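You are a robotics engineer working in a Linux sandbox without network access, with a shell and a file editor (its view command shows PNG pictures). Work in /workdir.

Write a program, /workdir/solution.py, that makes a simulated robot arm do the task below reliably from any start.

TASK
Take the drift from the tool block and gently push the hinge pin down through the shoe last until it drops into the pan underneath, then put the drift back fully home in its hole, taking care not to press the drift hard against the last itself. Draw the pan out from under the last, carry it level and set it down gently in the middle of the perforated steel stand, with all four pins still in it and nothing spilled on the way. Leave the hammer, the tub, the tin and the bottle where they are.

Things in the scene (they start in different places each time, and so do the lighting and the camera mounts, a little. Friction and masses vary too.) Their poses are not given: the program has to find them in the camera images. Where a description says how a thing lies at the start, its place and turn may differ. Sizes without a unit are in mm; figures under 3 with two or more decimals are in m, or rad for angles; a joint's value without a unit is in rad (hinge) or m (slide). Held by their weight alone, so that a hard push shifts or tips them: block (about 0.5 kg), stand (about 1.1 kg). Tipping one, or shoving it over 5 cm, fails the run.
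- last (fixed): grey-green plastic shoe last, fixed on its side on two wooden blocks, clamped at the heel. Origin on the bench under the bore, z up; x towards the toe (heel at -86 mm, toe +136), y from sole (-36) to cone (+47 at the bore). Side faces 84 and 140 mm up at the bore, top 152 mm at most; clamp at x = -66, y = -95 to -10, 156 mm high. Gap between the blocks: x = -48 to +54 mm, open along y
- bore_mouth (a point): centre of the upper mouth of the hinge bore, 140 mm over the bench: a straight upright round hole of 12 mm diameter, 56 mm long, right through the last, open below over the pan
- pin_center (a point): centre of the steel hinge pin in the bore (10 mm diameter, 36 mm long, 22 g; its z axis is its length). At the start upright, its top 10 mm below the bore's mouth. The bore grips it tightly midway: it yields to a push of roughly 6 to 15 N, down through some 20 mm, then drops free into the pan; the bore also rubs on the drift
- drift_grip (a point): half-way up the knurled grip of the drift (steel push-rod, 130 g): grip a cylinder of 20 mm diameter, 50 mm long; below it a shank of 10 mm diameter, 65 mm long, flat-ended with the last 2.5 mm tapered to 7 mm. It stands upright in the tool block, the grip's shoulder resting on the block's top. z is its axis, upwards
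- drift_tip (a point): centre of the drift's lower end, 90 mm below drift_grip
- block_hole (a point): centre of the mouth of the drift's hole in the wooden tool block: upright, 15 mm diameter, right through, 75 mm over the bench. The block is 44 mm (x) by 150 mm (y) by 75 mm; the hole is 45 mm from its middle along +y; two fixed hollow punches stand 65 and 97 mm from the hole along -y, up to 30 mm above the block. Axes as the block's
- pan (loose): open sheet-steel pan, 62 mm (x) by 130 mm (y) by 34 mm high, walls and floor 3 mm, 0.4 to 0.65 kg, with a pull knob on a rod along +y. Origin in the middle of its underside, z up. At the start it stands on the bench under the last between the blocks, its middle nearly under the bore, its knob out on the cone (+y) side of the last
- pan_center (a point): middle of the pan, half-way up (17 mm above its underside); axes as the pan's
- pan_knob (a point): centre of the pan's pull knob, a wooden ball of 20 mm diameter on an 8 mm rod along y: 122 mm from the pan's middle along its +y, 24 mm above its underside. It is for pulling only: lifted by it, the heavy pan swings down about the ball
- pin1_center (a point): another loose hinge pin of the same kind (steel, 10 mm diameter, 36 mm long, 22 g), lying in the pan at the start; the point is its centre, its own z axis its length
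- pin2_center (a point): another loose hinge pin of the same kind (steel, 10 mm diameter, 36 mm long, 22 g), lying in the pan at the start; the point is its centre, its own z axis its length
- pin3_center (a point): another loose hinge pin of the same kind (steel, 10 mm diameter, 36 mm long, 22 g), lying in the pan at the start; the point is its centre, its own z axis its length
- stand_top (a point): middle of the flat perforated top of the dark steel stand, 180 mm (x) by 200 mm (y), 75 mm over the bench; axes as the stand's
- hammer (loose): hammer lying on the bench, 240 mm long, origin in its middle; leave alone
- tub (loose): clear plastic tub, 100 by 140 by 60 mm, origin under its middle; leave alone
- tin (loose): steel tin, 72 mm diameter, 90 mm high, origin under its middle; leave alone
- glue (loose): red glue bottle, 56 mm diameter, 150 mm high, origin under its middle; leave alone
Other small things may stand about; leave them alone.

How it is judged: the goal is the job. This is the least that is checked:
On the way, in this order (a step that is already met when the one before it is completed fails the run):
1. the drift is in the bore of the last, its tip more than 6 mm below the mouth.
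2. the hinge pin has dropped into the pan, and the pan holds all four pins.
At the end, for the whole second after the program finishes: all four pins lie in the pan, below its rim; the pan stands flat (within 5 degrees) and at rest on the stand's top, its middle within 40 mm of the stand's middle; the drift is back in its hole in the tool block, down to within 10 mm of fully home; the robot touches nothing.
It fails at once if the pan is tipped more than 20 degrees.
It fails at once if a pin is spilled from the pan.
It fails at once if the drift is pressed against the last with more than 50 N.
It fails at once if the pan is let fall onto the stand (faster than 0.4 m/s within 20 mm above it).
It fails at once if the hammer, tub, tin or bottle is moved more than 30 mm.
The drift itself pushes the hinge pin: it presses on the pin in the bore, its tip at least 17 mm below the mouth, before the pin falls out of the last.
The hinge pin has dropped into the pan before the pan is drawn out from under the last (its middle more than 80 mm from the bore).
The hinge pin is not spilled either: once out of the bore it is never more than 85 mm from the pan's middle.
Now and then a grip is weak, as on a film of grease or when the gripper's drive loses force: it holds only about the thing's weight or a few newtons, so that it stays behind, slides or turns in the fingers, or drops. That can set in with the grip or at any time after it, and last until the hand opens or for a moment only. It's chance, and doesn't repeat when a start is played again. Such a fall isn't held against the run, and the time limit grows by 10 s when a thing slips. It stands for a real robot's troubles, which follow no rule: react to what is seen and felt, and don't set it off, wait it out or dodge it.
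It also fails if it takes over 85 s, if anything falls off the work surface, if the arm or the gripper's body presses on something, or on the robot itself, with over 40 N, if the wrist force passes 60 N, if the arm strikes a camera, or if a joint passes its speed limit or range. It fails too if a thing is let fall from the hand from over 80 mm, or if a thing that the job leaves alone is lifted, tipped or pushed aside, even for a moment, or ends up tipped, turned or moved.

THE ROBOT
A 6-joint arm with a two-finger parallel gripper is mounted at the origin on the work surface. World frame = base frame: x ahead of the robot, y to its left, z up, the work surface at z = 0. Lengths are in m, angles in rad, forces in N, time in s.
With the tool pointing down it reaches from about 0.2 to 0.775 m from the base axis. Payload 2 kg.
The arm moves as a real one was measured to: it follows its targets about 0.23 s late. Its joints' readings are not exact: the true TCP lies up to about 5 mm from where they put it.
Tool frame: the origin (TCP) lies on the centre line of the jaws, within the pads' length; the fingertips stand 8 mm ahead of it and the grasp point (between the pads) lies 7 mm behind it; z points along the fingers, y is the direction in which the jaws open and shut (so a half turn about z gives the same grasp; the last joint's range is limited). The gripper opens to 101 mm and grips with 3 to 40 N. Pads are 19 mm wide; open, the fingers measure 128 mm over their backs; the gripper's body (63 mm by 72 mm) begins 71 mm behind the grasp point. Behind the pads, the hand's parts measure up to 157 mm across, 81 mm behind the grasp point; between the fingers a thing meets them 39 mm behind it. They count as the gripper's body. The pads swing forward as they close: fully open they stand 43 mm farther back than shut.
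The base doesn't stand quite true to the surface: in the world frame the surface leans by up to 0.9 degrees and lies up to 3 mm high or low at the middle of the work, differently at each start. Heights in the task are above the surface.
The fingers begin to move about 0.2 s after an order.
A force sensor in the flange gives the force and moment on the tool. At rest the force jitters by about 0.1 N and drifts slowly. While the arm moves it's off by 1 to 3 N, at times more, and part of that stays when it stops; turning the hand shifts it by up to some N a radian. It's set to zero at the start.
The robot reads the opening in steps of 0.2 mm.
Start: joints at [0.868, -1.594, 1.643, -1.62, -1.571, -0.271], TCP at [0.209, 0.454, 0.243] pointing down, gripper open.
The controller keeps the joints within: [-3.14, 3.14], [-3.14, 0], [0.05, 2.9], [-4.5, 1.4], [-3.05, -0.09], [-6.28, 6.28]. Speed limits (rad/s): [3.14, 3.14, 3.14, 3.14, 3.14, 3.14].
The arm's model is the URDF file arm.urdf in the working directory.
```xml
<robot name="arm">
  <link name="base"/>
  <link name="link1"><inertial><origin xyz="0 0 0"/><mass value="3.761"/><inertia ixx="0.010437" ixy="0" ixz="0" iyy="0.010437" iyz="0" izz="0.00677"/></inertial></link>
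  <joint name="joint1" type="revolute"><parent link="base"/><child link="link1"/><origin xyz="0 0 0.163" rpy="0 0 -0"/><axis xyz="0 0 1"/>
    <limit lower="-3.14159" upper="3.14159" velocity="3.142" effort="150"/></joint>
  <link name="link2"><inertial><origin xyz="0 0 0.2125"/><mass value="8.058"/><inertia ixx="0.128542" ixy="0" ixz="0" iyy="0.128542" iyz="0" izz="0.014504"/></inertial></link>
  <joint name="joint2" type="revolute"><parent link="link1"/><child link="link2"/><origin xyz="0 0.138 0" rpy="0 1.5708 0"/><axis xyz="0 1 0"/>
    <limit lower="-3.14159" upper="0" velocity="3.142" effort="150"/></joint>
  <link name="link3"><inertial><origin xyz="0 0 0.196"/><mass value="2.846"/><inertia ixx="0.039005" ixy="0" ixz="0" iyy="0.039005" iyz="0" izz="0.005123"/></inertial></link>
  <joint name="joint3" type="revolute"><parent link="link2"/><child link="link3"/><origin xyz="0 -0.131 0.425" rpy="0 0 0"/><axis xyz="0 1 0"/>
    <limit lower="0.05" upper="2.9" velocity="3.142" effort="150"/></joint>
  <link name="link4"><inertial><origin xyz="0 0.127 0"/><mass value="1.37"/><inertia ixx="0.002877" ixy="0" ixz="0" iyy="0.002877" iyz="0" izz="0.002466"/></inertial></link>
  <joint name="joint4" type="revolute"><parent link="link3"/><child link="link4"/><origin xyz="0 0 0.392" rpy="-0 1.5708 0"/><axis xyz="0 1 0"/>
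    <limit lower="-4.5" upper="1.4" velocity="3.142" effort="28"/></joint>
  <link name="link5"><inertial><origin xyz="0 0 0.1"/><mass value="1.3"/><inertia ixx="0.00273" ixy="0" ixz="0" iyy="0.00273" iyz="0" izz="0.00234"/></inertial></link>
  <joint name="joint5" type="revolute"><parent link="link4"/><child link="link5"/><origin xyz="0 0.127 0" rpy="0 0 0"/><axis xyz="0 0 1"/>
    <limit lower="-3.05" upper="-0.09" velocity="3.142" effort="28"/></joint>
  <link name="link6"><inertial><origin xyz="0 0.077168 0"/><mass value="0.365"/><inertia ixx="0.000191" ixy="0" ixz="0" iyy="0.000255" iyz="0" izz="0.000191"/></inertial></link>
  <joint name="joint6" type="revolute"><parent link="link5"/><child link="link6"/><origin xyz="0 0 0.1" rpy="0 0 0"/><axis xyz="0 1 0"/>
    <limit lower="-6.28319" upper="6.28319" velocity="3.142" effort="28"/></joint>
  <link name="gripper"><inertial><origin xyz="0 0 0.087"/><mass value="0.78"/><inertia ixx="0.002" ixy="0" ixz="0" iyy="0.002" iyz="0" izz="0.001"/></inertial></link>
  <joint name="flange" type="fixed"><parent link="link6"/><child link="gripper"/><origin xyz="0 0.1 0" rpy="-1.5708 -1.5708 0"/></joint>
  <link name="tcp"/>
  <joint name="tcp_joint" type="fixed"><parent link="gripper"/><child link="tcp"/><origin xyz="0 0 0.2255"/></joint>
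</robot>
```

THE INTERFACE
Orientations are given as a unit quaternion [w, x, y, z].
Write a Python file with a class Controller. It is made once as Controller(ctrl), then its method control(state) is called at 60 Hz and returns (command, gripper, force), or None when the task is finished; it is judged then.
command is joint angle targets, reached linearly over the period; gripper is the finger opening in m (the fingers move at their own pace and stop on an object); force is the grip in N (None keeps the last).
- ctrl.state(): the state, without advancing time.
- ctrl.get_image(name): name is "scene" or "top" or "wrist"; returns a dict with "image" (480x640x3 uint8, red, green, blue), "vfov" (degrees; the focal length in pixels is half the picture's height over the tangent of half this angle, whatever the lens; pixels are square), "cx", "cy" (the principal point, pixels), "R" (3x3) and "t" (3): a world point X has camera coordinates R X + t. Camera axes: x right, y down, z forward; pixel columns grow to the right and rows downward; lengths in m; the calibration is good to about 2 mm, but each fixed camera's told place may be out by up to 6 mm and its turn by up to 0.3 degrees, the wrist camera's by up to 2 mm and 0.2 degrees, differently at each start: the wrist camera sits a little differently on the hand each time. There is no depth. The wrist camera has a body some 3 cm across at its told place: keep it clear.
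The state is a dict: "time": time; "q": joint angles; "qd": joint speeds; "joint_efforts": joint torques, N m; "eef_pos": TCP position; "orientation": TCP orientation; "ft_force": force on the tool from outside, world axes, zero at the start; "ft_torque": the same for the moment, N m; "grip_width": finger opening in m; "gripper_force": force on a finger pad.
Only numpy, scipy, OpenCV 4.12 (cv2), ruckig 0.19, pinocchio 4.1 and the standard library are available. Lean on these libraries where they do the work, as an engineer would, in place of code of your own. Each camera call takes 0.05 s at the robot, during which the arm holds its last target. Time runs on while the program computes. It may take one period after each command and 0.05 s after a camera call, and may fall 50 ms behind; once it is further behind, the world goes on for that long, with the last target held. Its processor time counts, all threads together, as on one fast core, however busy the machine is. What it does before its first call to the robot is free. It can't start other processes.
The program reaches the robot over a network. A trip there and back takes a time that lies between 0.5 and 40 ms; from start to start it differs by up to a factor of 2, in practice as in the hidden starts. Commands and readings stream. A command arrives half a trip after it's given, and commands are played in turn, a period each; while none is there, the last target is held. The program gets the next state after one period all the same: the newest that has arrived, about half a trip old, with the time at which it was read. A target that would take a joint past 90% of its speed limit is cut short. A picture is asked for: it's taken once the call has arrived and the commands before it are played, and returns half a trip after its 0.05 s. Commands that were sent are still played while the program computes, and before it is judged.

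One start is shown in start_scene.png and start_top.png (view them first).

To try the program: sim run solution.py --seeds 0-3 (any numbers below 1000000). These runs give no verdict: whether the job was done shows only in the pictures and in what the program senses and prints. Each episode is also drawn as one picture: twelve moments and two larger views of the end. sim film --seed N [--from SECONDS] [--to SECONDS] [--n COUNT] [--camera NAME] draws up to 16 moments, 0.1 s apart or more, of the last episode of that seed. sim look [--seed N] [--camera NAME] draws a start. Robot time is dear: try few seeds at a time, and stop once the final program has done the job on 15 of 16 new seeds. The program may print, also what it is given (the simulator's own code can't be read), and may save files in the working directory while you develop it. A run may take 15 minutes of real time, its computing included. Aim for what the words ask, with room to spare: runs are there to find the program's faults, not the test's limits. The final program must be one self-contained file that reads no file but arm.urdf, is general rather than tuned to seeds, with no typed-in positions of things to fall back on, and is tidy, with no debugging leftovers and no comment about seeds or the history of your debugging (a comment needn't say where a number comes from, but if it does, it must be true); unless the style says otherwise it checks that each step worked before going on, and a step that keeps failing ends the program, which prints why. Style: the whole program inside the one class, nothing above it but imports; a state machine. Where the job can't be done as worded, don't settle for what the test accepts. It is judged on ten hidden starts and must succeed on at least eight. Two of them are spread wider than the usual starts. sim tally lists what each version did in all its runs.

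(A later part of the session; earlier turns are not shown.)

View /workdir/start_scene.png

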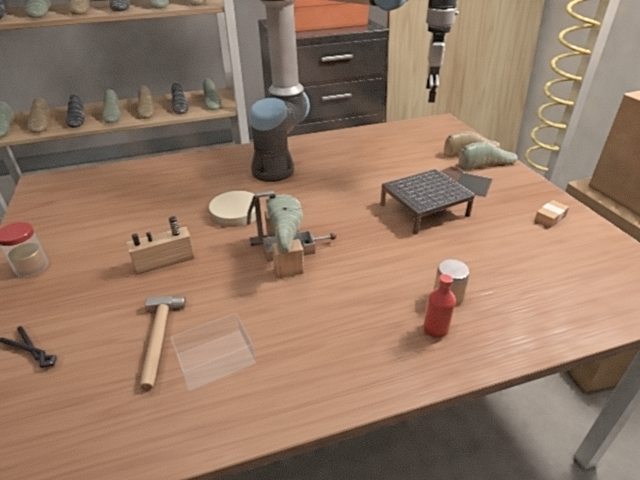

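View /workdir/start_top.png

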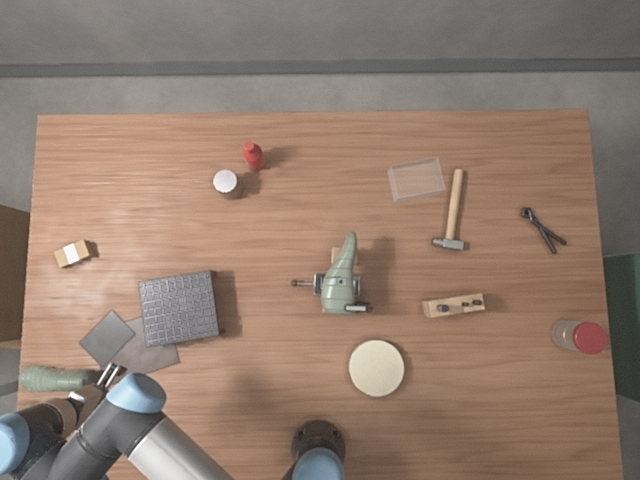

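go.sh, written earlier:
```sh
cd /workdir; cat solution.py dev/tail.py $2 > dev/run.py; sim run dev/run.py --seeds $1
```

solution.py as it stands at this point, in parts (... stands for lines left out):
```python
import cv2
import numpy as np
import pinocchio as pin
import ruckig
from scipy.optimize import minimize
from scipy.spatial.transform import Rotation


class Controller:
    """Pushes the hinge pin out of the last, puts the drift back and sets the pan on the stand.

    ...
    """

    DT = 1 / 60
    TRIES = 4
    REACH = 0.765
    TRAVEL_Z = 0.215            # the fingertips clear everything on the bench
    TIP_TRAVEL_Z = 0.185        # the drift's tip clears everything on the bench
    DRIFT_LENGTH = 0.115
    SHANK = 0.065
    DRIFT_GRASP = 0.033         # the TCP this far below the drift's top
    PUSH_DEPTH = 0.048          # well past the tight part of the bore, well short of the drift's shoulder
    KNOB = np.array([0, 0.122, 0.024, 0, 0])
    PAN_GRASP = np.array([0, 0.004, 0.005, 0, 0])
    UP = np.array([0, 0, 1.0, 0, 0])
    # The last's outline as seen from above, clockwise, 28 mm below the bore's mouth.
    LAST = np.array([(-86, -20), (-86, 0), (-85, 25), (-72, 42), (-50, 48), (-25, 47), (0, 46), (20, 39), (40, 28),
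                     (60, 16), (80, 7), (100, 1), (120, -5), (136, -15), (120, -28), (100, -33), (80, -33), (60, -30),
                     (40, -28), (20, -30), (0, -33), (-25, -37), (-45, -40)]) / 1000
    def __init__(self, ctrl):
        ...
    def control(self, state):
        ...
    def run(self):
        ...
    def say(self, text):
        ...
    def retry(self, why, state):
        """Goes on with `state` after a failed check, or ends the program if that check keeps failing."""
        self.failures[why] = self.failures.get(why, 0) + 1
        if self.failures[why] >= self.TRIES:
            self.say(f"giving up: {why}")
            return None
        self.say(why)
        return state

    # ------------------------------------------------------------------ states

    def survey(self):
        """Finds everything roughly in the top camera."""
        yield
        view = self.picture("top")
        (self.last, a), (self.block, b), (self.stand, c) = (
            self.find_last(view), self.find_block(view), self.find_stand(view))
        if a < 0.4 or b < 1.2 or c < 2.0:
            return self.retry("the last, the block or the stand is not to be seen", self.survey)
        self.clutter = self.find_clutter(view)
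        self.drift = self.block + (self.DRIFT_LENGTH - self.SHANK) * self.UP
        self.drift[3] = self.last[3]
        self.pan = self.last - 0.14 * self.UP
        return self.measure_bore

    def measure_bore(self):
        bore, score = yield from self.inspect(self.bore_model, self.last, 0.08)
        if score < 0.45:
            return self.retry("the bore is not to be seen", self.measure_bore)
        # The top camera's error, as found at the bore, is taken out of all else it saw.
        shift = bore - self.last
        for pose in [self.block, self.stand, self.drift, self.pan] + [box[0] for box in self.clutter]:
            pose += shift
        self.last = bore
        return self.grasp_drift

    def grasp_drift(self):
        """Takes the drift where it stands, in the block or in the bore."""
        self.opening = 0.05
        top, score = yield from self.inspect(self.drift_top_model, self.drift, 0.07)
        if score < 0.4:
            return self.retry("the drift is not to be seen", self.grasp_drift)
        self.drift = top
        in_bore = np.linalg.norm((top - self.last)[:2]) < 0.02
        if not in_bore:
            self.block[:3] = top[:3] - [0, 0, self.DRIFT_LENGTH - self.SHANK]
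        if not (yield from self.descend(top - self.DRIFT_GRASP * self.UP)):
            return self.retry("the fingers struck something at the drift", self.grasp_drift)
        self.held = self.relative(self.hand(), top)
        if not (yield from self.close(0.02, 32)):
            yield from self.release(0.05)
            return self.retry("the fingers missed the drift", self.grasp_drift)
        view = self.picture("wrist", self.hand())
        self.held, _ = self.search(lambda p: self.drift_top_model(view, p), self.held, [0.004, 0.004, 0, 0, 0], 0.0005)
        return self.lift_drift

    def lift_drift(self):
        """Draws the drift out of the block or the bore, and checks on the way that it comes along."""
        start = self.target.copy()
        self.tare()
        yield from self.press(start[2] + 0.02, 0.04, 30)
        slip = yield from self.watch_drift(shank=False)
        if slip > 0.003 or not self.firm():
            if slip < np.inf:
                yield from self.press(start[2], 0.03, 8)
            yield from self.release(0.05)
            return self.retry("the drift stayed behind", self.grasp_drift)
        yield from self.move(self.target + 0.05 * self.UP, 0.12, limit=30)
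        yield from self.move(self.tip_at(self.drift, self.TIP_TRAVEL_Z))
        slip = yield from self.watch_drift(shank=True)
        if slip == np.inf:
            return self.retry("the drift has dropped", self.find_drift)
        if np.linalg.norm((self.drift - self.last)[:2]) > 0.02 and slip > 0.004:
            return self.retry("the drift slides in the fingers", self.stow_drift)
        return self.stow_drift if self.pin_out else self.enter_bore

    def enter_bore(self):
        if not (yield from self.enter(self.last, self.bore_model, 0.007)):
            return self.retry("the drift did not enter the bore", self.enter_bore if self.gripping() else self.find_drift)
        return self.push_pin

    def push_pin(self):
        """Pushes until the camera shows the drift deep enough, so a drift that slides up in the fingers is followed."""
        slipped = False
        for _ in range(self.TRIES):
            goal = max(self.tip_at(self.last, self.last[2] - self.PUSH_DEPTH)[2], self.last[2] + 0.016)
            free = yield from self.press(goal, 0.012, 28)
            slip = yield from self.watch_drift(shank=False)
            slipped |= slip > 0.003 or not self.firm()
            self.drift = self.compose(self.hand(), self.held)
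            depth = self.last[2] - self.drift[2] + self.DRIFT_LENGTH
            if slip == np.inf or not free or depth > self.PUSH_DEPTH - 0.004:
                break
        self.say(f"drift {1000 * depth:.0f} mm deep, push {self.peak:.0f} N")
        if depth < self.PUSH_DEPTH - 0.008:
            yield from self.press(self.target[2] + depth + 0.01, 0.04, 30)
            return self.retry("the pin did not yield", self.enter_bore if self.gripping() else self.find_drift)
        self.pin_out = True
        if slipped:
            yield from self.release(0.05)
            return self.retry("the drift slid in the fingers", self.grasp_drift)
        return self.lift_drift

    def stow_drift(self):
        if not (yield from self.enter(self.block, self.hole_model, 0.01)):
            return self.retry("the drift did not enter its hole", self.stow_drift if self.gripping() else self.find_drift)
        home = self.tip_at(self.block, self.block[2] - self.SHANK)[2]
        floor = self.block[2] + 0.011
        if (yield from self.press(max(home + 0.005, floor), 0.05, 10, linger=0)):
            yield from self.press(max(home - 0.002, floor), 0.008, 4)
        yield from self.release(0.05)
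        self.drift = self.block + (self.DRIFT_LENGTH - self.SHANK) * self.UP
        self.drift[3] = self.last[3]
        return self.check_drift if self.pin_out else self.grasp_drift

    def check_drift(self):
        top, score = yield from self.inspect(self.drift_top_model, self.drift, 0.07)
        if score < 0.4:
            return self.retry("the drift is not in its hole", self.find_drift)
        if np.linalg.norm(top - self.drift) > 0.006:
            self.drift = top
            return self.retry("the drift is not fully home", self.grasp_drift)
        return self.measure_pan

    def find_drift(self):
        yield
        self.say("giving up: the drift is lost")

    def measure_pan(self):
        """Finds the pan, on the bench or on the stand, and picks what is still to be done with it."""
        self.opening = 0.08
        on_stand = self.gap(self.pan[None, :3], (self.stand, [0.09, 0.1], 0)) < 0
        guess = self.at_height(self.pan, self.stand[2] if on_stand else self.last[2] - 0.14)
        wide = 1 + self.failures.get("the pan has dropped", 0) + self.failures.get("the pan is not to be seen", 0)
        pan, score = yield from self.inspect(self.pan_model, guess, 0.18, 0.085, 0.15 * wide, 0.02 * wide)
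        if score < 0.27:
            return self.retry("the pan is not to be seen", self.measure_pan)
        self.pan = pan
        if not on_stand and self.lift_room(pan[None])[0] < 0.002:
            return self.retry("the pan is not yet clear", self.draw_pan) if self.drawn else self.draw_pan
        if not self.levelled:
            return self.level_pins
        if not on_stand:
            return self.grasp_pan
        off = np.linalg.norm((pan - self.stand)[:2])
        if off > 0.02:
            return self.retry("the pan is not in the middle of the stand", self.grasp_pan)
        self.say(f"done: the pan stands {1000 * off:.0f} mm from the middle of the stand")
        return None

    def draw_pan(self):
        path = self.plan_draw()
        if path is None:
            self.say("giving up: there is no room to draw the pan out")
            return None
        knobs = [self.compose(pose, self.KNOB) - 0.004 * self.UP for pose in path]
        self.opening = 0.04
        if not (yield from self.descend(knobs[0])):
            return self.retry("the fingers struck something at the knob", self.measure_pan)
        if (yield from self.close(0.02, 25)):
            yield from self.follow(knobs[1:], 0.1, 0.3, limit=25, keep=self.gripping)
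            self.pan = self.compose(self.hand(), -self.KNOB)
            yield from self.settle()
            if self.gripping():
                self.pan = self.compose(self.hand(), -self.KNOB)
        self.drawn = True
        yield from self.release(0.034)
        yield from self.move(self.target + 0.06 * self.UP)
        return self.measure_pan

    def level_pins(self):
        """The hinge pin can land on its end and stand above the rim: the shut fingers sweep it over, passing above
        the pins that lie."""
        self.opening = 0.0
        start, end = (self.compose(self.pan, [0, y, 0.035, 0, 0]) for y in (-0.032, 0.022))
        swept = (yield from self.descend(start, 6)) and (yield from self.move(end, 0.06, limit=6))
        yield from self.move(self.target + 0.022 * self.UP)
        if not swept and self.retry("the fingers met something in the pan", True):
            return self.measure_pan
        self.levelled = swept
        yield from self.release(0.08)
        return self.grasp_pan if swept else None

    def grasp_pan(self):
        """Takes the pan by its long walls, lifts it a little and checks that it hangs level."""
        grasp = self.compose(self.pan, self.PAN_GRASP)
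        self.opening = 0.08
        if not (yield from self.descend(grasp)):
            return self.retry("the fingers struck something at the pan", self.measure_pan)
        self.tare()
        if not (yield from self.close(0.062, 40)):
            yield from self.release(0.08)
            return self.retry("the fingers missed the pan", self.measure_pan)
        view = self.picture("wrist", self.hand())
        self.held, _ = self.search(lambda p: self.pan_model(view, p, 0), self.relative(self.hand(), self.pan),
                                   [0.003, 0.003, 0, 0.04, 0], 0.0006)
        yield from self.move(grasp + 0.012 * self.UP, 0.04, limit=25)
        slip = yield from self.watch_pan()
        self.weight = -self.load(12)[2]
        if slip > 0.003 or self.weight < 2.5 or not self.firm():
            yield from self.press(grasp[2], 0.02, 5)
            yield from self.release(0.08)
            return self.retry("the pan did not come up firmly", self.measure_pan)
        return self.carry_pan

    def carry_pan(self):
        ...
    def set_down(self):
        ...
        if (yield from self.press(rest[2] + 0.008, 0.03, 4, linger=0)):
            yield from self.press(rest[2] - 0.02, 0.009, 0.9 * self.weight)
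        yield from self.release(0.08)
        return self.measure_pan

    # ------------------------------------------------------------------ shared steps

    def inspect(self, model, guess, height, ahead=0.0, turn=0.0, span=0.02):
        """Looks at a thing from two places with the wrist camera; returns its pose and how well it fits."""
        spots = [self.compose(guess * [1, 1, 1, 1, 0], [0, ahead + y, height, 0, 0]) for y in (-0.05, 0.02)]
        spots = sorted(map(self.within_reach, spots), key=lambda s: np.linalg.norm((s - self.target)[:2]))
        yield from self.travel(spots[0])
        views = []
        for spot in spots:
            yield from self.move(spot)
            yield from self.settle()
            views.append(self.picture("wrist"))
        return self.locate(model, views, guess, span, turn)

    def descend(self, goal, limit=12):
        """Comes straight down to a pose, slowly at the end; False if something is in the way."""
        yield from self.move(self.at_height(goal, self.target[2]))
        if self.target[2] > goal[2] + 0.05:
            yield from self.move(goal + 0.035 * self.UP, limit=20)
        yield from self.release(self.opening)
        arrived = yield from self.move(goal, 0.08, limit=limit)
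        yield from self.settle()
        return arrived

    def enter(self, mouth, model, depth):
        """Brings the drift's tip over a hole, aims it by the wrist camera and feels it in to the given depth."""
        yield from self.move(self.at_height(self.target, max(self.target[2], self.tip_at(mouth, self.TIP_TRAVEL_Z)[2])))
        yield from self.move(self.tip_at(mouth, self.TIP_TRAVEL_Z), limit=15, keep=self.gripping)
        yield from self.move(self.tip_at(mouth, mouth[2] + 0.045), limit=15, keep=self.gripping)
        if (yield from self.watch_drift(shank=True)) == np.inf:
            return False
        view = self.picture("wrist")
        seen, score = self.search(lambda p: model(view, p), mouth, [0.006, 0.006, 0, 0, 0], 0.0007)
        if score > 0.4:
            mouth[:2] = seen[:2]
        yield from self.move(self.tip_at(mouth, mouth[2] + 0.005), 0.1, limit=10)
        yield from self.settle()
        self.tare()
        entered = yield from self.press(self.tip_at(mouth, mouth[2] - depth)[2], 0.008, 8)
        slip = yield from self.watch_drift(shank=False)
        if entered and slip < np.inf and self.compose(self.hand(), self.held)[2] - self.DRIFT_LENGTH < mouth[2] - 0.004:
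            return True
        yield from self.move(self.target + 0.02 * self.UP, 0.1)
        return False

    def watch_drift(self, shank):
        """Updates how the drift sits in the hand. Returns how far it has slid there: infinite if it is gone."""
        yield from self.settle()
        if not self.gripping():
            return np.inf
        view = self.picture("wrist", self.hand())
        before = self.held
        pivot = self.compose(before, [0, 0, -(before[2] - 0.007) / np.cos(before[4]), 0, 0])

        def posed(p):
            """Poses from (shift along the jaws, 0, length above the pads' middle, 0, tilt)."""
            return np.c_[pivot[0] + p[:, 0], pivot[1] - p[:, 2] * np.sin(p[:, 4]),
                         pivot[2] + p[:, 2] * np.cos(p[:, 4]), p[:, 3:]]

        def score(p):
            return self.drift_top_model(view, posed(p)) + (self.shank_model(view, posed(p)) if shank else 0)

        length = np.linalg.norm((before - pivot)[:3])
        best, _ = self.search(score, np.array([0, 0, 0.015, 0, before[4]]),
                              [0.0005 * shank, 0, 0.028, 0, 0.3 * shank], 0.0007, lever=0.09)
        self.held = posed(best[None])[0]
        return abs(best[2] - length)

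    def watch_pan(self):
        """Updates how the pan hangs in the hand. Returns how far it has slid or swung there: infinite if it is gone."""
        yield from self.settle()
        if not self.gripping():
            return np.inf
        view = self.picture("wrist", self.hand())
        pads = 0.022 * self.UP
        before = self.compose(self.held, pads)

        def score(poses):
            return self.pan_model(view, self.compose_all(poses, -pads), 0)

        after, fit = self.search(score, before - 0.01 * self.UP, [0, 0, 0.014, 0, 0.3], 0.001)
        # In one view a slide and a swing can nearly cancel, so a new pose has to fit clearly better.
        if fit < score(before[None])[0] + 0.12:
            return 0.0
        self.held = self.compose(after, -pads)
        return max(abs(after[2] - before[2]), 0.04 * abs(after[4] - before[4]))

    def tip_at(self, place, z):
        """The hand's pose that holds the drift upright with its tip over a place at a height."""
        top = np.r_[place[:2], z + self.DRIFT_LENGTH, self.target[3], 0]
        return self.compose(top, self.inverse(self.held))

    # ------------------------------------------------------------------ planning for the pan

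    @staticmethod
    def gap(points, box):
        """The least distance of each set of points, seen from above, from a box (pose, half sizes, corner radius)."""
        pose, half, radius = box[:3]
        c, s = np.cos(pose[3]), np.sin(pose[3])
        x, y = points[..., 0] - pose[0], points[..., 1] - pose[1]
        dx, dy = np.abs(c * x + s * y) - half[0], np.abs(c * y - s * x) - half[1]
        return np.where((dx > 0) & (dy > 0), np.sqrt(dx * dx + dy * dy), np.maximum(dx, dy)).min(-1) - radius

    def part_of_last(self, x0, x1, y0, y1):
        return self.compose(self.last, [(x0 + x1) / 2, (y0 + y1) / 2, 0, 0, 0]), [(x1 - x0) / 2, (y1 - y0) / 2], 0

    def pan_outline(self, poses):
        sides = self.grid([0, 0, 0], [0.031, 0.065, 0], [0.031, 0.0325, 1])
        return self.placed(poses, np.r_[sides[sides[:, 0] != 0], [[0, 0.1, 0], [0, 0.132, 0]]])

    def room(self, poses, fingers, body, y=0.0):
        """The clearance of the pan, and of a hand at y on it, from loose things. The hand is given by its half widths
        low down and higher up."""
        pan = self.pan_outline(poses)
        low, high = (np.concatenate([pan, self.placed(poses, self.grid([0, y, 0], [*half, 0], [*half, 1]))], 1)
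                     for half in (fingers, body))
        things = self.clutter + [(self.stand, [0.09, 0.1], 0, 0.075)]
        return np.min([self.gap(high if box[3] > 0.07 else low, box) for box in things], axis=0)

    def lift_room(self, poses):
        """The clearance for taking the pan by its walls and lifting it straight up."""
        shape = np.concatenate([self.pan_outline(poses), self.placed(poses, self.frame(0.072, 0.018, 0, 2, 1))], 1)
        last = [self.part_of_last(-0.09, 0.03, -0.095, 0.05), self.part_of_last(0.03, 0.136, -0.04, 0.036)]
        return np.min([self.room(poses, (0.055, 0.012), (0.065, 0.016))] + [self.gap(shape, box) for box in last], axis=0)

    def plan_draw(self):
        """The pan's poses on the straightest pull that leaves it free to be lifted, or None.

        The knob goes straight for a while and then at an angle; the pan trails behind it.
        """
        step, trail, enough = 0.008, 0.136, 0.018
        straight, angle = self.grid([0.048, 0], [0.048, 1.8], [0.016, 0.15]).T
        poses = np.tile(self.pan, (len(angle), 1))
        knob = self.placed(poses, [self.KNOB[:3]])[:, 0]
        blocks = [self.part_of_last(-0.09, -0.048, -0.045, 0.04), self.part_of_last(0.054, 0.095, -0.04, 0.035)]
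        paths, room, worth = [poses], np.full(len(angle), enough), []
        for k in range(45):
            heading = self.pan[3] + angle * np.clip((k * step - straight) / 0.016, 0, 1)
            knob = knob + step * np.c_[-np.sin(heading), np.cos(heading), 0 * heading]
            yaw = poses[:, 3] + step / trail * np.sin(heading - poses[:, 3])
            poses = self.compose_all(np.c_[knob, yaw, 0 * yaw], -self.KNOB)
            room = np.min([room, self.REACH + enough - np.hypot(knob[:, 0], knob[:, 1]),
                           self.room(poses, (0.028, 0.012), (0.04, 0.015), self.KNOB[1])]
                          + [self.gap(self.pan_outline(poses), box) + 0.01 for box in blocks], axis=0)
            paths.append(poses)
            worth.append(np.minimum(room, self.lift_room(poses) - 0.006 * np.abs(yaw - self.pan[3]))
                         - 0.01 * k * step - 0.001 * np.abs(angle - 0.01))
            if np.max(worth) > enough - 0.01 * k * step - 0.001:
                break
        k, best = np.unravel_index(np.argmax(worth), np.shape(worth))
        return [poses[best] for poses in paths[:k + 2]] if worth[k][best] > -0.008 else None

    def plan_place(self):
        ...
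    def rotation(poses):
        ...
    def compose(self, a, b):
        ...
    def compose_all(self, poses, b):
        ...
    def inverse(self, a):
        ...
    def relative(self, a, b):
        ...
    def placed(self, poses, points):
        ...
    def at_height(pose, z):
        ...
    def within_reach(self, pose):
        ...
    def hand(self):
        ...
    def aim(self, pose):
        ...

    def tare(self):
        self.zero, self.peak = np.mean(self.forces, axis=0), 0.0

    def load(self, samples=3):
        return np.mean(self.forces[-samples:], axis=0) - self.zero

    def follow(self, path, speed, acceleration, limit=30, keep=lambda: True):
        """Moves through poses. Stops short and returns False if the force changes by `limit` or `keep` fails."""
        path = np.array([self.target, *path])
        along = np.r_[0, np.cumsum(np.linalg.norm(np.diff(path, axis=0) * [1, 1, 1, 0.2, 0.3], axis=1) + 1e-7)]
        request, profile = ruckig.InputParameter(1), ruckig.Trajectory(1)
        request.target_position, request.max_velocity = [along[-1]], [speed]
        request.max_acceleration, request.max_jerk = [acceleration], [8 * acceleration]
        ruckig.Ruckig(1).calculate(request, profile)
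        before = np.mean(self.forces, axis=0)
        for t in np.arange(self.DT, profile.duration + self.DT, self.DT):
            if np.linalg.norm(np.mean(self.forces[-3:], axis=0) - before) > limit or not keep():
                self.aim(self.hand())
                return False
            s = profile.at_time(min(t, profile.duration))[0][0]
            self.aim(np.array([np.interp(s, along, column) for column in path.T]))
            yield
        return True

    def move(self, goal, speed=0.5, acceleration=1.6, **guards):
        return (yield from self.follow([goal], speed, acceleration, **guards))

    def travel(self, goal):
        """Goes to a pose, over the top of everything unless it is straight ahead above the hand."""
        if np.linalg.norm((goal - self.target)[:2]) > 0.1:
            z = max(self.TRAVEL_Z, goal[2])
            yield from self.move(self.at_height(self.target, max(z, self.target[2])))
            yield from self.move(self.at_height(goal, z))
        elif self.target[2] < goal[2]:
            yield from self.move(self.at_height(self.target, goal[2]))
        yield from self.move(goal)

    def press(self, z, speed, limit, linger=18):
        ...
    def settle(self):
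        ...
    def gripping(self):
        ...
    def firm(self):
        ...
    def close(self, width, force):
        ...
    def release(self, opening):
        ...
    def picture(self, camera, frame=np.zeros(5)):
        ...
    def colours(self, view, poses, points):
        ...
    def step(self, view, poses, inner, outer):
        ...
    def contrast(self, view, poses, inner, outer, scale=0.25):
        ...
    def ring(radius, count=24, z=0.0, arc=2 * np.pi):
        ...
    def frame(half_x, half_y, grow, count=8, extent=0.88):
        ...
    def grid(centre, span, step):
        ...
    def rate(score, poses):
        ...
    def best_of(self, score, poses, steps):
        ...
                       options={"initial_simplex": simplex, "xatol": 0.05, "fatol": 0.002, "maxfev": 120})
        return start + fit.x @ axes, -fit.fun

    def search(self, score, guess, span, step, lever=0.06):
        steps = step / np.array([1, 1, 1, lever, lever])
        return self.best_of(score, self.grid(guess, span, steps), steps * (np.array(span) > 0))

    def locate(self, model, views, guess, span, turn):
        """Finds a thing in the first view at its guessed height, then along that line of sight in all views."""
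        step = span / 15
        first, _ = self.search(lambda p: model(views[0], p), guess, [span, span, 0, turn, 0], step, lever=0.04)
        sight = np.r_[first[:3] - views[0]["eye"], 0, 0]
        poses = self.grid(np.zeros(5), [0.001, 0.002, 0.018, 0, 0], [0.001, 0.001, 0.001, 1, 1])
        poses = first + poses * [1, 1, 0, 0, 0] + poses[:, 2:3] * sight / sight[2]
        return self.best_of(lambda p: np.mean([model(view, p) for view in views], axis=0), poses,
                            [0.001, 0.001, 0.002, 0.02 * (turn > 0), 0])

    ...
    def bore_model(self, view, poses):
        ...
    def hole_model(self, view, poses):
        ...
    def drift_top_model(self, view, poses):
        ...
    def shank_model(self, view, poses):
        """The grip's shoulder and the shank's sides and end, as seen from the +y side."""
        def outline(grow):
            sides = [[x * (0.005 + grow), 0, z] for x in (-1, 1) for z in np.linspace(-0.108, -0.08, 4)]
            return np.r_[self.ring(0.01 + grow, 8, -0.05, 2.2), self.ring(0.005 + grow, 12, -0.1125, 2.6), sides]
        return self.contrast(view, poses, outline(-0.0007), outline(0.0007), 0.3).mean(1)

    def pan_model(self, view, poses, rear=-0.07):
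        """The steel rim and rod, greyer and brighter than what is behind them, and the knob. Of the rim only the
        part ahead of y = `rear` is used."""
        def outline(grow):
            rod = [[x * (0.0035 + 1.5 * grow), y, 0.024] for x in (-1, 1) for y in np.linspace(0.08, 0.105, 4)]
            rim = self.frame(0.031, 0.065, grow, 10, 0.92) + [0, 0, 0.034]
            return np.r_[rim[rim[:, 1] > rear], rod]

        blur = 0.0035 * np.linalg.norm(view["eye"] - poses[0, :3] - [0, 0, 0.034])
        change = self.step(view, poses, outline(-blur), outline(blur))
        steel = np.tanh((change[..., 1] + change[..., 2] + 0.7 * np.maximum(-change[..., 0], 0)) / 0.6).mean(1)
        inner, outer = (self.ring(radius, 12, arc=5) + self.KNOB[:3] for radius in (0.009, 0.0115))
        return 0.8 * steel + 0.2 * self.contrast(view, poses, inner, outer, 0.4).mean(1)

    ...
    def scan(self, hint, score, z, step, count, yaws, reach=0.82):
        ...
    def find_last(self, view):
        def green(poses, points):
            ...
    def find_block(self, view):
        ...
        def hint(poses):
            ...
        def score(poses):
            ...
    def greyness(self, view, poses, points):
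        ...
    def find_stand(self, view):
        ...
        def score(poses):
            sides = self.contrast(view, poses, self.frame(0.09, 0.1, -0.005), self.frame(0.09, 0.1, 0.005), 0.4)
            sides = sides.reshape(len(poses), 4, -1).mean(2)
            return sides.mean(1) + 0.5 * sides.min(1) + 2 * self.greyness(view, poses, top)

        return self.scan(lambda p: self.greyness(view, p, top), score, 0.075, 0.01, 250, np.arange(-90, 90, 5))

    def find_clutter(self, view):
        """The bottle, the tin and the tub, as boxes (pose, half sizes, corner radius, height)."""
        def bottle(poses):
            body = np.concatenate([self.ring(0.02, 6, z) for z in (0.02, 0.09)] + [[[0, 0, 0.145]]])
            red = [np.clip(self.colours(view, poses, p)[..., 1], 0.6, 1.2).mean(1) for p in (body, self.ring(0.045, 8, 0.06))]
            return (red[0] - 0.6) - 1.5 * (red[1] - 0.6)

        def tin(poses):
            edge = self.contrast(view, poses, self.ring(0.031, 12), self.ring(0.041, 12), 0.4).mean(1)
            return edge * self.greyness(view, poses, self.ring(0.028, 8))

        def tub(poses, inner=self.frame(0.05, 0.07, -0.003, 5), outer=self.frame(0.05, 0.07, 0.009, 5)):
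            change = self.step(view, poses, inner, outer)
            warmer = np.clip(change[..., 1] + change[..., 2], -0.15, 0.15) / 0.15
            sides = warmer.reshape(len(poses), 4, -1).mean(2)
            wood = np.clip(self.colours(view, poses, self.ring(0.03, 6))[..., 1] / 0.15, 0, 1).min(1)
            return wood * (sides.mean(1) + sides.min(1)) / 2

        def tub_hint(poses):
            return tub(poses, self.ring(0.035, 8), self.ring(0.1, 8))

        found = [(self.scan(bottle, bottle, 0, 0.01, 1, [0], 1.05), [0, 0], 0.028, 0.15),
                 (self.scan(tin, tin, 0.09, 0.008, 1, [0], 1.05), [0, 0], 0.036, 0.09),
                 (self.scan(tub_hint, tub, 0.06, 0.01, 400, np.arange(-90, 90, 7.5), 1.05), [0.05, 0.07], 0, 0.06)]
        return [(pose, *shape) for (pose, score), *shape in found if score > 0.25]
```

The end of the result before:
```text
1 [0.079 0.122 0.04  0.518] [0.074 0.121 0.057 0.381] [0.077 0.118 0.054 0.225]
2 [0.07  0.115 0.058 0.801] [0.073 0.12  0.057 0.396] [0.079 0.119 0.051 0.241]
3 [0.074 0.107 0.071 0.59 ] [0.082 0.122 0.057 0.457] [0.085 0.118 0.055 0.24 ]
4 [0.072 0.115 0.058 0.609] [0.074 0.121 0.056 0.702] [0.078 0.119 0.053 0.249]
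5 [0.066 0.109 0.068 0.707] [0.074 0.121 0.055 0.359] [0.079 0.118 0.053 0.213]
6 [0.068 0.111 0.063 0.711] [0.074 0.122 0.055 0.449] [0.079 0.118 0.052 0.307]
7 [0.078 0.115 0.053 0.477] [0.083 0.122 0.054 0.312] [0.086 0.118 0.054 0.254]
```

```bash
cd /workdir; cp solution.py dev/v2.py; python3 - <<'E'
s=open('solution.py').read()
def rep(a,b):
    global s
    assert s.count(a)==1,(s.count(a),a)
    s=s.replace(a,b)
def between(a,b,new):
    global s
    i=s.index(a);j=s.index(b,i); s=s[:i]+new+s[j:]
rep("    TRIES = 4\n","    LEAD = 0.11                 # commands run this far ahead, which cancels the slowest part of the arm's lag\n    TRIES = 5\n")
between('    def aim(','    def tare','''    def solve(self, pose, steps, most):
        """Joint angles for a pose, from the present targets in steps of at most `most`, and the distance left."""
        tool = self.rotation(pose)[:, [1, 0, 2]] * [1, 1, -1]
        q = self.q
        for _ in range(steps):
            jacobian = pin.computeFrameJacobian(self.model, self.data, q, self.tcp, pin.LOCAL_WORLD_ALIGNED)
            pin.framesForwardKinematics(self.model, self.data, q)
            at = self.data.oMf[self.tcp]
            error = np.r_[pose[:3] - at.translation, pin.log3(tool @ at.rotation.T)]
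            change = np.linalg.solve(jacobian.T @ jacobian + 1e-5 * np.eye(6), jacobian.T @ error)
            q = np.clip(q + change * most / max(most, np.abs(change).max()),
                        self.model.lowerPositionLimit + 0.05, self.model.upperPositionLimit - 0.05)
        return q, np.linalg.norm(error)

    def aim(self, pose):
        self.q, _ = self.solve(pose, 2, 0.02)
        self.target = np.array(pose)

''')
between('    def follow(','    def move(','''    def follow(self, path, speed, acceleration, limit=30, keep=lambda: True):
        """Moves through poses. Stops short and returns False if the force changes by `limit` or `keep` fails."""
        path = np.array([self.target, *path])
        along = np.r_[0, np.cumsum(np.linalg.norm(np.diff(path, axis=0) * [1, 1, 1, 0.3, 0.4], axis=1) + 1e-7)]
        pose_at = make_interp_spline(along, path, k=1)
        request, profile = ruckig.InputParameter(1), ruckig.Trajectory(1)
        request.target_position, request.max_velocity = [along[-1]], [speed]
        request.max_acceleration, request.max_jerk = [acceleration], [8 * acceleration]
        ruckig.Ruckig(1).calculate(request, profile)
        before = np.mean(self.forces, axis=0)
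        for t in np.arange(self.DT, profile.duration + self.DT, self.DT):
            if np.linalg.norm(np.mean(self.forces[-3:], axis=0) - before) > limit or not keep():
                self.aim(self.hand())
                return False
            (distance,), (rate,), _ = profile.at_time(min(t, profile.duration))
            self.aim(pose_at(distance + self.LEAD * rate))
            yield
        return True

''')
rep("from scipy.optimize","from scipy.interpolate import make_interp_spline\nfrom scipy.optimize")
rep('''< 0.015:
                return
''','''< 0.015:
                return
            self.aim(self.target)
''')
# survey keeps reference pictures
rep('''        view = self.picture("top")
''','''        self.at_start = {camera: self.picture(camera) for camera in ("top", "scene")}
        view = self.at_start["top"]
''')
rep('''        self.drift = self.block + (self.DRIFT_LENGTH - self.SHANK) * self.UP
        self.drift[3] = self.last[3]
        self.pan''','''        self.drift = self.standing(self.block, self.SHANK)
        self.pan''')
rep('''        shift = bore - self.last
        for pose in [self.block, self.stand, self.drift, self.pan] + [box[0] for box in self.clutter]:
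            pose += shift
''','''        for pose in [self.block, self.stand, self.drift, self.pan] + [box[0] for box in self.clutter]:
            pose += bore - self.last
''')
between('    def grasp_drift','    def measure_pan','''    def grasp_drift(self):
        """Takes the drift where it stands, in the block or in the bore."""
        self.opening = 0.05
        in_bore = self.beside(self.drift, self.last)
        top, score = yield from self.inspect(self.drift_top_model, self.drift, 0.07, span=0.035 if in_bore else 0.02,
                                             rise=0.04 if in_bore else 0.018)
        if score < 0.45:
            return self.retry("the drift is not to be seen standing", self.find_drift)
        if in_bore:
            _, y, z = self.relative(self.last, top)[:3]
            top[4] = -np.arctan2(y, z)
        else:
            self.block[:3] = top[:3] - [0, 0, self.DRIFT_LENGTH - self.SHANK]
        self.drift = top
        if not (yield from self.descend(self.compose(top, -self.DRIFT_GRASP * self.UP))):
            return self.retry("the fingers struck something at the drift", self.grasp_drift)
        self.held = self.relative(self.hand(), top)
        if not (yield from self.close(0.02, 32)):
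            yield from self.release(0.05)
            return self.retry("the fingers missed the drift", self.grasp_drift)
        view = self.picture("wrist", self.hand())
        self.held, _ = self.search(lambda p: self.drift_top_model(view, p), self.held,
                                   [0.004, 0.004, 0, 0, 0], 0.0005)
        return self.lift_drift

    def lift_drift(self):
        """Draws the drift out of the block or the bore, and checks on the way that it comes along."""
        start = self.target[2]
        self.tare()
        yield from self.press(start + 0.018, 0.04, 30)
        slip = yield from self.watch_drift(shank=False)
        if slip > 0.003 or not self.firm():
            yield from self.press(start, 0.03, 8)
            yield from self.release(0.05)
            return self.retry("the drift did not come up firmly", self.grasp_drift)
        yield from self.move(self.target + 0.045 * self.UP, 0.15, limit=30)
        if (yield from self.watch_drift(shank=False)) == np.inf:
            return self.retry("the drift has dropped", self.find_drift)
        if not self.firm() and not self.beside(self.drift, self.last):
            return self.retry("the grip on the drift is weak", self.stow_drift)
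        return self.stow_drift if self.pin_out else self.enter_bore

    def enter_bore(self):
        if (yield from self.enter(self.last, self.bore_model, 0.007, np.zeros(5))):
            return self.push_pin
        if not self.gripping():
            return self.retry("the drift has dropped", self.find_drift)
        return self.retry("the drift did not enter the bore", self.enter_bore)

    def push_pin(self):
        """Pushes until the camera shows the drift deep enough, which also follows one that slides in the fingers."""
        slipped = False
        for _ in range(self.TRIES):
            goal = max(self.tip_at(self.last, self.last[2] - self.PUSH_DEPTH)[2], self.last[2] + 0.016)
            free = yield from self.press(goal, 0.014, 28)
            slip = yield from self.watch_drift(shank=False)
            slipped |= slip > 0.003 or not self.firm()
            depth = self.last[2] - self.drift[2] + self.DRIFT_LENGTH
            if slip == np.inf or not free or depth > self.PUSH_DEPTH - 0.004:
                break
        self.say(f"the drift is {1000 * depth:.0f} mm deep, pushed with up to {self.peak:.0f} N")
        self.pin_out = slip < np.inf and depth > self.PUSH_DEPTH - 0.008
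        if slipped:
            yield from self.release(0.05)
            return self.retry("the drift slid in the fingers", self.grasp_drift)
        return self.lift_drift if self.pin_out else self.retry("the pin did not yield", self.lift_drift)

    def stow_drift(self):
        """Puts the drift in its hole, down to the shoulder. After a miss it tries to each side in turn."""
        misses = self.failures.get("the drift did not enter its hole", 0)
        x, y = [(0, 0), (0, 1), (0, -1), (1, 0), (-1, 0)][misses]
        if not (yield from self.enter(self.block, self.hole_model, 0.008, 0.0045 * np.array([x, y, 0, 0, 0]))):
            if not self.gripping():
                return self.retry("the drift has dropped", self.find_drift)
            return self.retry("the drift did not enter its hole", self.stow_drift)
        home = self.tip_at(self.block, self.block[2] - self.SHANK)[2]
        lowest = self.block[2] + 0.011
        if (yield from self.press(max(home + 0.005, lowest), 0.05, 10, linger=0)):
            yield from self.press(max(home - 0.003, lowest), 0.009, 4)
        yield from self.release(0.05)
        self.drift = self.standing(self.block, self.SHANK)
        return self.check_drift if self.pin_out else self.grasp_drift

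    def check_drift(self):
        top, score = yield from self.inspect(self.drift_top_model, self.drift, 0.07)
        if score < 0.45:
            return self.retry("the drift is not in its hole", self.find_drift)
        if top[2] > self.drift[2] + 0.005:
            return self.retry("the drift is not fully home", self.grasp_drift)
        return self.measure_pan

    def find_drift(self):
        """Looks for a dropped drift: on the bench, by what has changed in the fixed cameras, or else in a hole."""
        self.opening = 0.08
        yield from self.move(self.at_height(self.target, 0.3))
        if self.failures.get("the drift is not to be seen standing", 0) > 0:
            yield from self.move(self.at_height(np.r_[self.stand[:3], self.target[3:]], 0.3))
        yield from self.settle()
        spot, change = max((self.find_change(self.at_start[name], self.picture(name)) for name in self.at_start),
                           key=lambda found: found[1])
        if change > 0.3:
            spot[3] = self.target[3]
            yield from self.travel(self.within_reach(self.at_height(spot, self.TRAVEL_Z)))
            yield from self.settle()
            view = self.picture("wrist")
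            poses = self.grid(spot, [0.018, 0.018, 0, np.pi, 0], [0.003, 0.003, 1, 0.06, 1])
            spot, score = self.best_of(lambda p: self.lying_model(view, p), poses, [0.002, 0.002, 0, 0.04, 0])
            if score > 0.4:
                self.drift = spot
                return self.pick_up_drift
        if np.linalg.norm((self.drift - self.last)[:2]) < np.linalg.norm((self.drift - self.block)[:2]):
            self.drift = self.standing(self.last, 0.04 if self.pin_out else 0.025)
            return self.grasp_drift
        self.drift = self.standing(self.block, self.SHANK)
        return self.check_drift if self.pin_out else self.grasp_drift

    def pick_up_drift(self):
        """Takes the lying drift with the hand leaning over its top end, so that a quarter turn stands it upright."""
        self.opening = 0.045
        lying, score = yield from self.inspect(self.lying_model, self.drift, 0.17, turn=0.08, span=0.008, rise=0.008)
        if score < 0.4:
            return self.retry("the drift is not to be seen lying", self.find_drift)
        grasps = [self.compose(lying, [0, -0.002, 0.005, 0, tilt]) for tilt in (0.8, 0.65, 0.5)]
        grasp = max(grasps, key=lambda pose: min(self.clearance(pose), 0.005))
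        top = self.compose(lying, [0, -0.025, 0, 0, np.pi / 2])
        self.held = self.relative(grasp, top)
        seats = [self.compose(self.standing(self.block, self.SHANK) + [0, 0, 0, turn, 0], self.inverse(self.held))
                 for turn in np.arange(-3, 3.1, 0.4)]
        seat = max(seats, key=lambda pose: min(self.clearance(pose), 0.03) - 0.002 * abs(pose[3] - grasp[3]))
        if min(self.clearance(grasp), self.clearance(seat)) < -0.005:
            return self.give_up("the drift lies where the hand cannot take it")
        if not (yield from self.descend(grasp)):
            return self.retry("the fingers struck something at the drift", self.pick_up_drift)
        if not (yield from self.close(0.02, 32)):
            yield from self.release(0.045)
            return self.retry("the fingers missed the drift", self.pick_up_drift)
        yield from self.move(self.at_height(grasp, self.TRAVEL_Z))
        yield from self.move(seat + (self.TIP_TRAVEL_Z + self.SHANK - self.block[2]) * self.UP)
        return self.stow_drift

''')
between('    def inspect','    def descend','''    def inspect(self, model, guess, height, ahead=0.0, turn=0.0, span=0.02, rise=0.018):
        """Looks at a thing from two places with the wrist camera; returns its pose and how well it fits."""
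        guess = guess * [1, 1, 1, 1, 0]
        spots = [self.within_reach(self.compose(guess, [0, ahead + y, height, 0, 0])) for y in (-0.05, 0.02)]
        views = []
        for spot in sorted(spots, key=lambda spot: np.linalg.norm((spot - self.target)[:2])):
            yield from self.travel(spot)
            yield from self.settle()
            views.append(self.picture("wrist"))
        return self.locate(model, views, guess, span, rise, turn)

''')
between('    def enter(','    def watch_drift','''    def enter(self, mouth, model, depth, offset):
        """Brings the drift's tip over a hole, aims it by the wrist camera and feels it in to the given depth."""
        if not self.beside(self.drift, mouth):
            over = self.tip_at(mouth, self.TIP_TRAVEL_Z)
            yield from self.move(self.at_height(self.target, max(self.target[2], over[2])), keep=self.gripping)
            yield from self.move(over, limit=15, keep=self.gripping)
        if abs(self.held[4]) < 0.5:
            yield from self.move(self.tip_at(mouth, mouth[2] + 0.045), limit=15, keep=self.gripping)
            if (yield from self.watch_drift(shank=True)) == np.inf:
                return False
            view = self.picture("wrist")
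            seen, score = self.search(lambda p: model(view, p), mouth, [0.006, 0.006, 0, 0, 0], 0.0007)
            if score > 0.45:
                mouth[:2], offset = seen[:2], 0.3 * offset
        aim = self.compose(np.r_[mouth[:3], self.target[3], 0], offset)
        yield from self.move(self.tip_at(aim, mouth[2] + 0.005), 0.2, limit=10, keep=self.gripping)
        yield from self.settle()
        self.tare()
        entered = self.gripping() and (yield from self.press(self.tip_at(aim, mouth[2] - depth)[2], 0.009, 8))
        if (yield from self.watch_drift(shank=False)) == np.inf:
            return False
        if entered and self.drift[2] - self.DRIFT_LENGTH < mouth[2] - 0.004:
            return True
        yield from self.move(self.target + 0.012 * self.UP, 0.1)
        return False

''')
between('    def watch_drift','    def watch_pan','''    def watch_drift(self, shank):
        """Updates how the drift sits in the hand and where it is. Returns how far it has slid: infinite if it is gone.

        Its swing in the fingers shows only when its shank is in view; in a hand that leans far it cannot be followed.
        """
        yield from self.settle()
        self.drift = self.compose(self.hand(), self.held)
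        if not self.gripping():
            return np.inf
        if abs(self.held[4]) > 0.5:
            return 0.0
        view = self.picture("wrist", self.hand())
        length = (self.held[2] - self.PADS) / np.cos(self.held[4])
        pivot = self.compose(self.held, -length * self.UP)

        def posed(p):
            """Poses from (shift along the jaws, 0, length above the pads' middle, 0, tilt)."""
            return np.c_[pivot[0] + p[:, 0], pivot[1] - p[:, 2] * np.sin(p[:, 4]),
                         pivot[2] + p[:, 2] * np.cos(p[:, 4]), p[:, 3:]]

        def score(p):
            return self.drift_top_model(view, posed(p)) + (self.shank_model(view, posed(p)) if shank else 0)

        best, _ = self.search(score, np.array([0, 0, 0.015, 0, self.held[4]]),
                              [0.0003 * shank, 0, 0.028, 0, 0.3 * shank], 0.0007, lever=0.09)
        self.held = posed(best[None])[0]
        self.drift = self.compose(self.hand(), self.held)
        return abs(best[2] - length)

''')
rep("    DRIFT_LENGTH = 0.115\n","    PADS = 0.007                # the pads' middle lies this far above the TCP\n    DRIFT_LENGTH = 0.115\n")
rep('''    # ------------------------------------------------------------------ planning for the pan
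''','''    def standing(self, mouth, depth):
        """The drift's pose with its tip at a depth in a hole."""
        return np.r_[mouth[:2], mouth[2] + self.DRIFT_LENGTH - depth, self.last[3], 0]

    @staticmethod
    def beside(a, b):
        return np.linalg.norm((a - b)[:2]) < 0.04

    # ------------------------------------------------------------------ planning

    def clearance(self, pose):
        """How far the hand, its camera and the wrist keep from the things on the bench; negative out of reach."""
        if self.solve(pose, 40, 0.2)[1] > 0.001:
            return -1.0
        balls = np.array([(-0.028, 0, 0.01, 0.012), (0.028, 0, 0.01, 0.012), (-0.035, 0, 0.055, 0.02),
                          (0.035, 0, 0.055, 0.02), (0, 0, 0.11, 0.04), (0, 0, 0.17, 0.045),
                          (-0.016, 0.098, 0.164, 0.025)])
        centres = np.r_[self.placed(pose[None], balls[:, :3])[0], [self.data.oMi[j].translation for j in (4, 5, 6)]]
        radii = np.r_[balls[:, 3], 0.06, 0.06, 0.06]
        boxes = self.clutter + [self.part(self.last, -0.09, 0.136, -0.045, 0.05, 0.152),
                                self.part(self.last, -0.076, -0.056, -0.1, 0, 0.156),
                                self.part(self.block, -0.022, 0.022, -0.12, 0.03, 0.075),
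                                self.part(self.block, -0.008, 0.008, -0.105, -0.057, 0.105), self.stand_box()]
        return min((np.hypot(np.maximum(self.gap(centres[:, None], box), 0), np.maximum(centres[:, 2] - box[3], 0))
                    - radii).min() for box in boxes)
''')
between('    def part_of_last','    def pan_outline','''    def part(self, thing, x0, x1, y0, y1, height=0.156):
        """A box given in a thing's frame."""
        return self.compose(thing, [(x0 + x1) / 2, (y0 + y1) / 2, 0, 0, 0]), [(x1 - x0) / 2, (y1 - y0) / 2], 0, height

    def stand_box(self):
        return self.part(self.stand, -0.09, 0.09, -0.1, 0.1, 0.075)

''')
s=s.replace("self.part_of_last(","self.part(self.last, ").replace("(self.stand, [0.09, 0.1], 0, 0.075)","self.stand_box()").replace("(self.stand, [0.09, 0.1], 0)","self.stand_box()")
rep("def locate(self, model, views, guess, span, turn):","def locate(self, model, views, guess, span, rise, turn):")
rep("        step = span / 15\n","        step = min(span / 15, 0.002 if turn else 0.0013)\n")
rep("[0.001, 0.002, 0.018, 0, 0]","[0.001, 0.002, rise, 0, 0]")
rep('''    def pan_model''','''    def lying_model(self, view, poses):
        """The drift on its side, from the middle of its grip, with its tip along +y."""
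        def sides(radius, y0, y1):
            return [[x * radius, y, 0] for x in (-1, 1) for y in np.linspace(y0, y1, 5)]

        def grip(grow):
            ends = [[x, -0.025 - grow, 0] for x in (-0.006, 0, 0.006)] + [[x, 0.025 + grow, 0] for x in (-0.008, 0.008)]
            return np.r_[sides(0.01 + grow, -0.021, 0.021), ends]

        change = self.step(view, poses, grip(-0.002), grip(0.002))
        shank = self.contrast(view, poses, sides(0.0032, 0.033, 0.083), sides(0.0068, 0.033, 0.083))
        return (np.tanh(change.sum(-1) / 0.6).mean(1) + shank.mean(1)) / 2

    def pan_model''')
rep('''    def find_clutter''','''    def find_change(self, before, after):
        """Where something the size of the drift's grip has newly come to lie, and how clearly."""
        change = dict(after, image=before["image"] - after["image"])

        def new(poses, points):
            return np.tanh(np.abs(self.colours(change, poses, points).sum(-1)) / 0.6)

        def score(poses):
            grip = new(poses, [[x, y, 0] for x in (-0.004, 0.004) for y in (-0.018, -0.006, 0.006, 0.018)])
            around = new(poses, self.ring(0.05, 12))
            off_block = self.gap(poses[:, None], self.part(self.block, -0.022, 0.022, -0.12, 0.03)) > 0
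            near = np.linalg.norm(poses[:, :2] - self.drift[:2], axis=1) < 0.3
            return (grip.mean(1) - 1.5 * around.mean(1)) * off_block * near

        return self.scan(score, score, self.block[2] - 0.065, 0.007, 60, np.arange(-90, 90, 15))

    def find_clutter''')
rep('''        if self.failures[why] >= self.TRIES:
            self.say(f"giving up: {why}")
            return None
        self.say(why)
        return state
''','''        if self.failures[why] >= self.TRIES:
            return self.give_up(why)
        self.say(why)
        return state

    def give_up(self, why):
        self.say(f"giving up: {why}")
''')
rep('''            self.say("giving up: there is no room to draw the pan out")
            return None
''','''            return self.give_up("there is no room to draw the pan out")
''')
between('        if not swept and self.retry','    def grasp_pan','''        if not swept:
            self.opening = 0.08
            return self.retry("the fingers met something in the pan", self.measure_pan)
        self.levelled = True
        return self.grasp_pan

''')
rep('''        """Goes to a pose, over the top of everything unless it is straight ahead above the hand."""''','''        """Goes to a pose: up first, and over the top of everything if it is far."""''')
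open('solution.py','w').write(s)
E
cat > dev/inj1.py <<'E'
def inject(s,r):
    # faults chosen by the order of the runs' file names
    q,w,F=r; t=s.now['time']-s.t0; mode=MODES[int(s.name[6:9])%len(MODES)]
    if not hasattr(s,'fs'): s.fs=0; print('MODE',mode)
    tag,delay,kind=mode
    if s.fs==0 and s.tag==tag and t>delay: s.fs=1; s.ft=s.now['time']; print('     INJECT',s.ft)
    if s.fs==1:
        if kind=='weak':
            F=3.0
            if w>0: s.fs=2
        if kind=='drop':
            w=s.width+.003
            if s.now['time']>s.ft+.45: s.fs=2
    return q,w,F
Controller.inject=inject
E
(cat dev/inj1.py; echo "MODES=[('enter_bore',.2,'weak'),('enter_bore',.6,'drop')]") > dev/i.py; bash dev/go.sh 2,8 dev/i.py
```

```text
seed 2: ran (58.46 s, 0.65 s of it while the program computed)
  peaks (forces smoothed over 0.04 s; joint_speed as a share of its limit): {'wrist_N': 8.96, 'joint_speed': 0.51}
  printed:
    data/r008.pkl
      0.0 s  survey
    MODE ('enter_bore', 0.2, 'weak')
      0.0 s  measure_bore
         locate bore_model [ 0.4875 -0.2008  0.1364 -0.0162  0.    ] d [-0.0067  0.0016 -0.0036  0.    ] 0.7
      3.2 s  grasp_drift
         locate drift_top_model [ 0.3923 -0.4405  0.1186 -0.0162  0.    ] d [ 0.0037  0.0001 -0.0028  0.    ] 0.81
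      8.1 s  lift_drift
         held 9.0 False [ 0.0002 -0.0001  0.0327  0.     -0.0002] 0.0
         held 9.8 False [ 0.0002 -0.0001  0.0326  0.     -0.0002] 0.0001
      9.8 s  enter_bore
         INJECT 9.9833
         held 11.8 True [ 0.0004 -0.0003  0.0307  0.      0.006 ] 0.0018
         held 14.3 False [ 0.0004 -0.0003  0.0306  0.      0.006 ] 0.0001
     14.3 s  push_pin
         held 17.6 False [ 0.0004 -0.0003  0.0311  0.      0.006 ] 0.0005
     17.6 s  the drift is 47 mm deep, pushed with up to 7 N
     18.1 s  the drift slid in the fingers
     18.1 s  grasp_drift
         locate drift_top_model [ 0.488  -0.2     0.2039 -0.0162  0.    ] d [ 0.0002  0.0005 -0.0004  0.    ] 0.68
     22.6 s  lift_drift
         held 23.5 False [ 0.0004 -0.0001  0.0328  0.     -0.0001] 0.0001
         held 24.2 False [ 0.0004 -0.0001  0.0328  0.     -0.0001] 0.0
     24.2 s  stow_drift
         held 26.5 True [ 0.0003 -0.0005  0.0326  0.      0.0123] 0.0002
         held 29.1 False [ 0.0003 -0.0005  0.0324  0.      0.0123] 0.0002
         press stop 31.0 0.0832 0.0856 [-0.4877 -0.0066  4.1963]
     31.5 s  check_drift
         locate drift_top_model [ 0.3932 -0.4411  0.117  -0.0162  0.    ] d [ 0.0001 -0.0007 -0.0016  0.    ] 0.81
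     33.5 s  measure_pan
         locate pan_model [ 0.4856 -0.1884 -0.005   0.0878  0.    ] d [-0.0019  0.0124 -0.0014  0.104 ] 0.55
     36.6 s  draw_pan
     42.0 s  measure_pan
         locate pan_model [ 0.475  -0.0621 -0.0039  0.0859  0.    ] d [ 0.0003 -0.0006 -0.0002 -0.0019] 0.85
     44.1 s  level_pins
     47.6 s  grasp_pan
         pan held [ 0.0006 -0.0046 -0.0052 -0.0002  0.0004] 0.0 [ 0.0896 -0.2455 -5.3403]
     50.4 s  carry_pan
         pan held [ 0.0006 -0.0046 -0.0052 -0.0002  0.0004] 0.0 [ 0.3828 -0.198  -5.7916]
     53.2 s  set_down
         press stop 54.4 0.0566 0.0804 [-1.4435 -0.8577  5.9722]
     54.7 s  measure_pan
         locate pan_model [0.5019 0.2894 0.0757 0.086  0.    ] d [-0.0002  0.0004  0.0043  0.0001] 0.69
     56.9 s  done: the pan stands 0 mm from the middle of the stand
seed 8: ran (59.15 s, 0.81 s of it while the program computed)
  peaks (forces smoothed over 0.04 s; joint_speed as a share of its limit): {'wrist_N': 11.03, 'joint_speed': 0.47}
  printed:
    data/r008.pkl
      0.0 s  survey
    MODE ('enter_bore', 0.2, 'weak')
      0.0 s  measure_bore
         locate bore_model [ 0.5799 -0.0872  0.1402  0.0643  0.    ] d [-0.0032  0.0098  0.0002  0.    ] 0.85
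      3.4 s  grasp_drift
         locate drift_top_model [ 0.3856 -0.3318  0.1252  0.0643  0.    ] d [ 0.0055 -0.0027  0.      0.    ] 0.86
      8.3 s  lift_drift
         held 9.2 False [-0.0009 -0.0003  0.0326  0.     -0.0001] 0.0001
         held 10.0 False [-0.0009 -0.0003  0.0326  0.     -0.0001] 0.0
     10.0 s  enter_bore
         INJECT 10.1917
         held 12.0 True [-0.0003 -0.0002  0.0308  0.     -0.0051] 0.0018
         held 14.5 False [-0.0003 -0.0002  0.0306  0.     -0.0051] 0.0002
     14.5 s  push_pin
         held 17.8 False [-0.0003 -0.0002  0.031   0.     -0.0051] 0.0005
     17.8 s  the drift is 47 mm deep, pushed with up to 8 N
     18.3 s  the drift slid in the fingers
     18.3 s  grasp_drift
         locate drift_top_model [ 0.5803 -0.0857  0.2085  0.0644  0.    ] d [0.0001 0.0012 0.0004 0.    ] 0.76
     22.8 s  lift_drift
         held 23.6 False [-0.0009 -0.0001  0.0326  0.     -0.0001] 0.0002
         held 24.4 False [-0.0009 -0.0001  0.0327  0.     -0.0001] 0.0002
     24.4 s  stow_drift
         held 26.7 True [-0.0004 -0.0005  0.0322  0.      0.0135] 0.0005
         held 29.3 False [-0.0004 -0.0005  0.0321  0.      0.0135] 0.0002
         press stop 31.2 0.0901 0.0928 [-1.0051  0.8862  5.7135]
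     31.7 s  check_drift
         locate drift_top_model [ 0.3859 -0.332   0.125   0.0643  0.    ] d [ 0.0004  0.0002 -0.0002  0.    ] 0.86
     33.7 s  measure_pan
         locate pan_model [ 0.5857 -0.0889 -0.0021  0.1303  0.    ] d [ 0.0058 -0.0017 -0.0023  0.0659] 0.54
     36.8 s  draw_pan
     42.2 s  measure_pan
         locate pan_model [ 0.57    0.045  -0.0007  0.0634  0.    ] d [-0.0016 -0.0003 -0.0009 -0.0016] 0.82
     44.2 s  level_pins
     47.8 s  grasp_pan
         pan held [-0.0005 -0.0043 -0.0054 -0.0046  0.0001] 0.0 [ 0.4908 -0.8004 -5.7731]
     50.6 s  carry_pan
         pan held [-0.0005 -0.0043 -0.0054 -0.0046  0.0001] 0.0 [ 0.3267 -0.5651 -6.3047]
     53.5 s  set_down
         press stop 55.1 0.0606 0.08 [-0.9575 -0.6057  5.6711]
     55.4 s  measure_pan
         locate pan_model [0.4701 0.3876 0.0749 0.0645 0.    ] d [-0.0001 -0.0001 -0.0003  0.0011] 0.74
     57.7 s  done: the pan stands 0 mm from the middle of the stand
seed 2 drawn, picture: /workdir/pics/film_13_2.png
seed 8 drawn, picture: /workdir/pics/film_13_8.png
2 run
```

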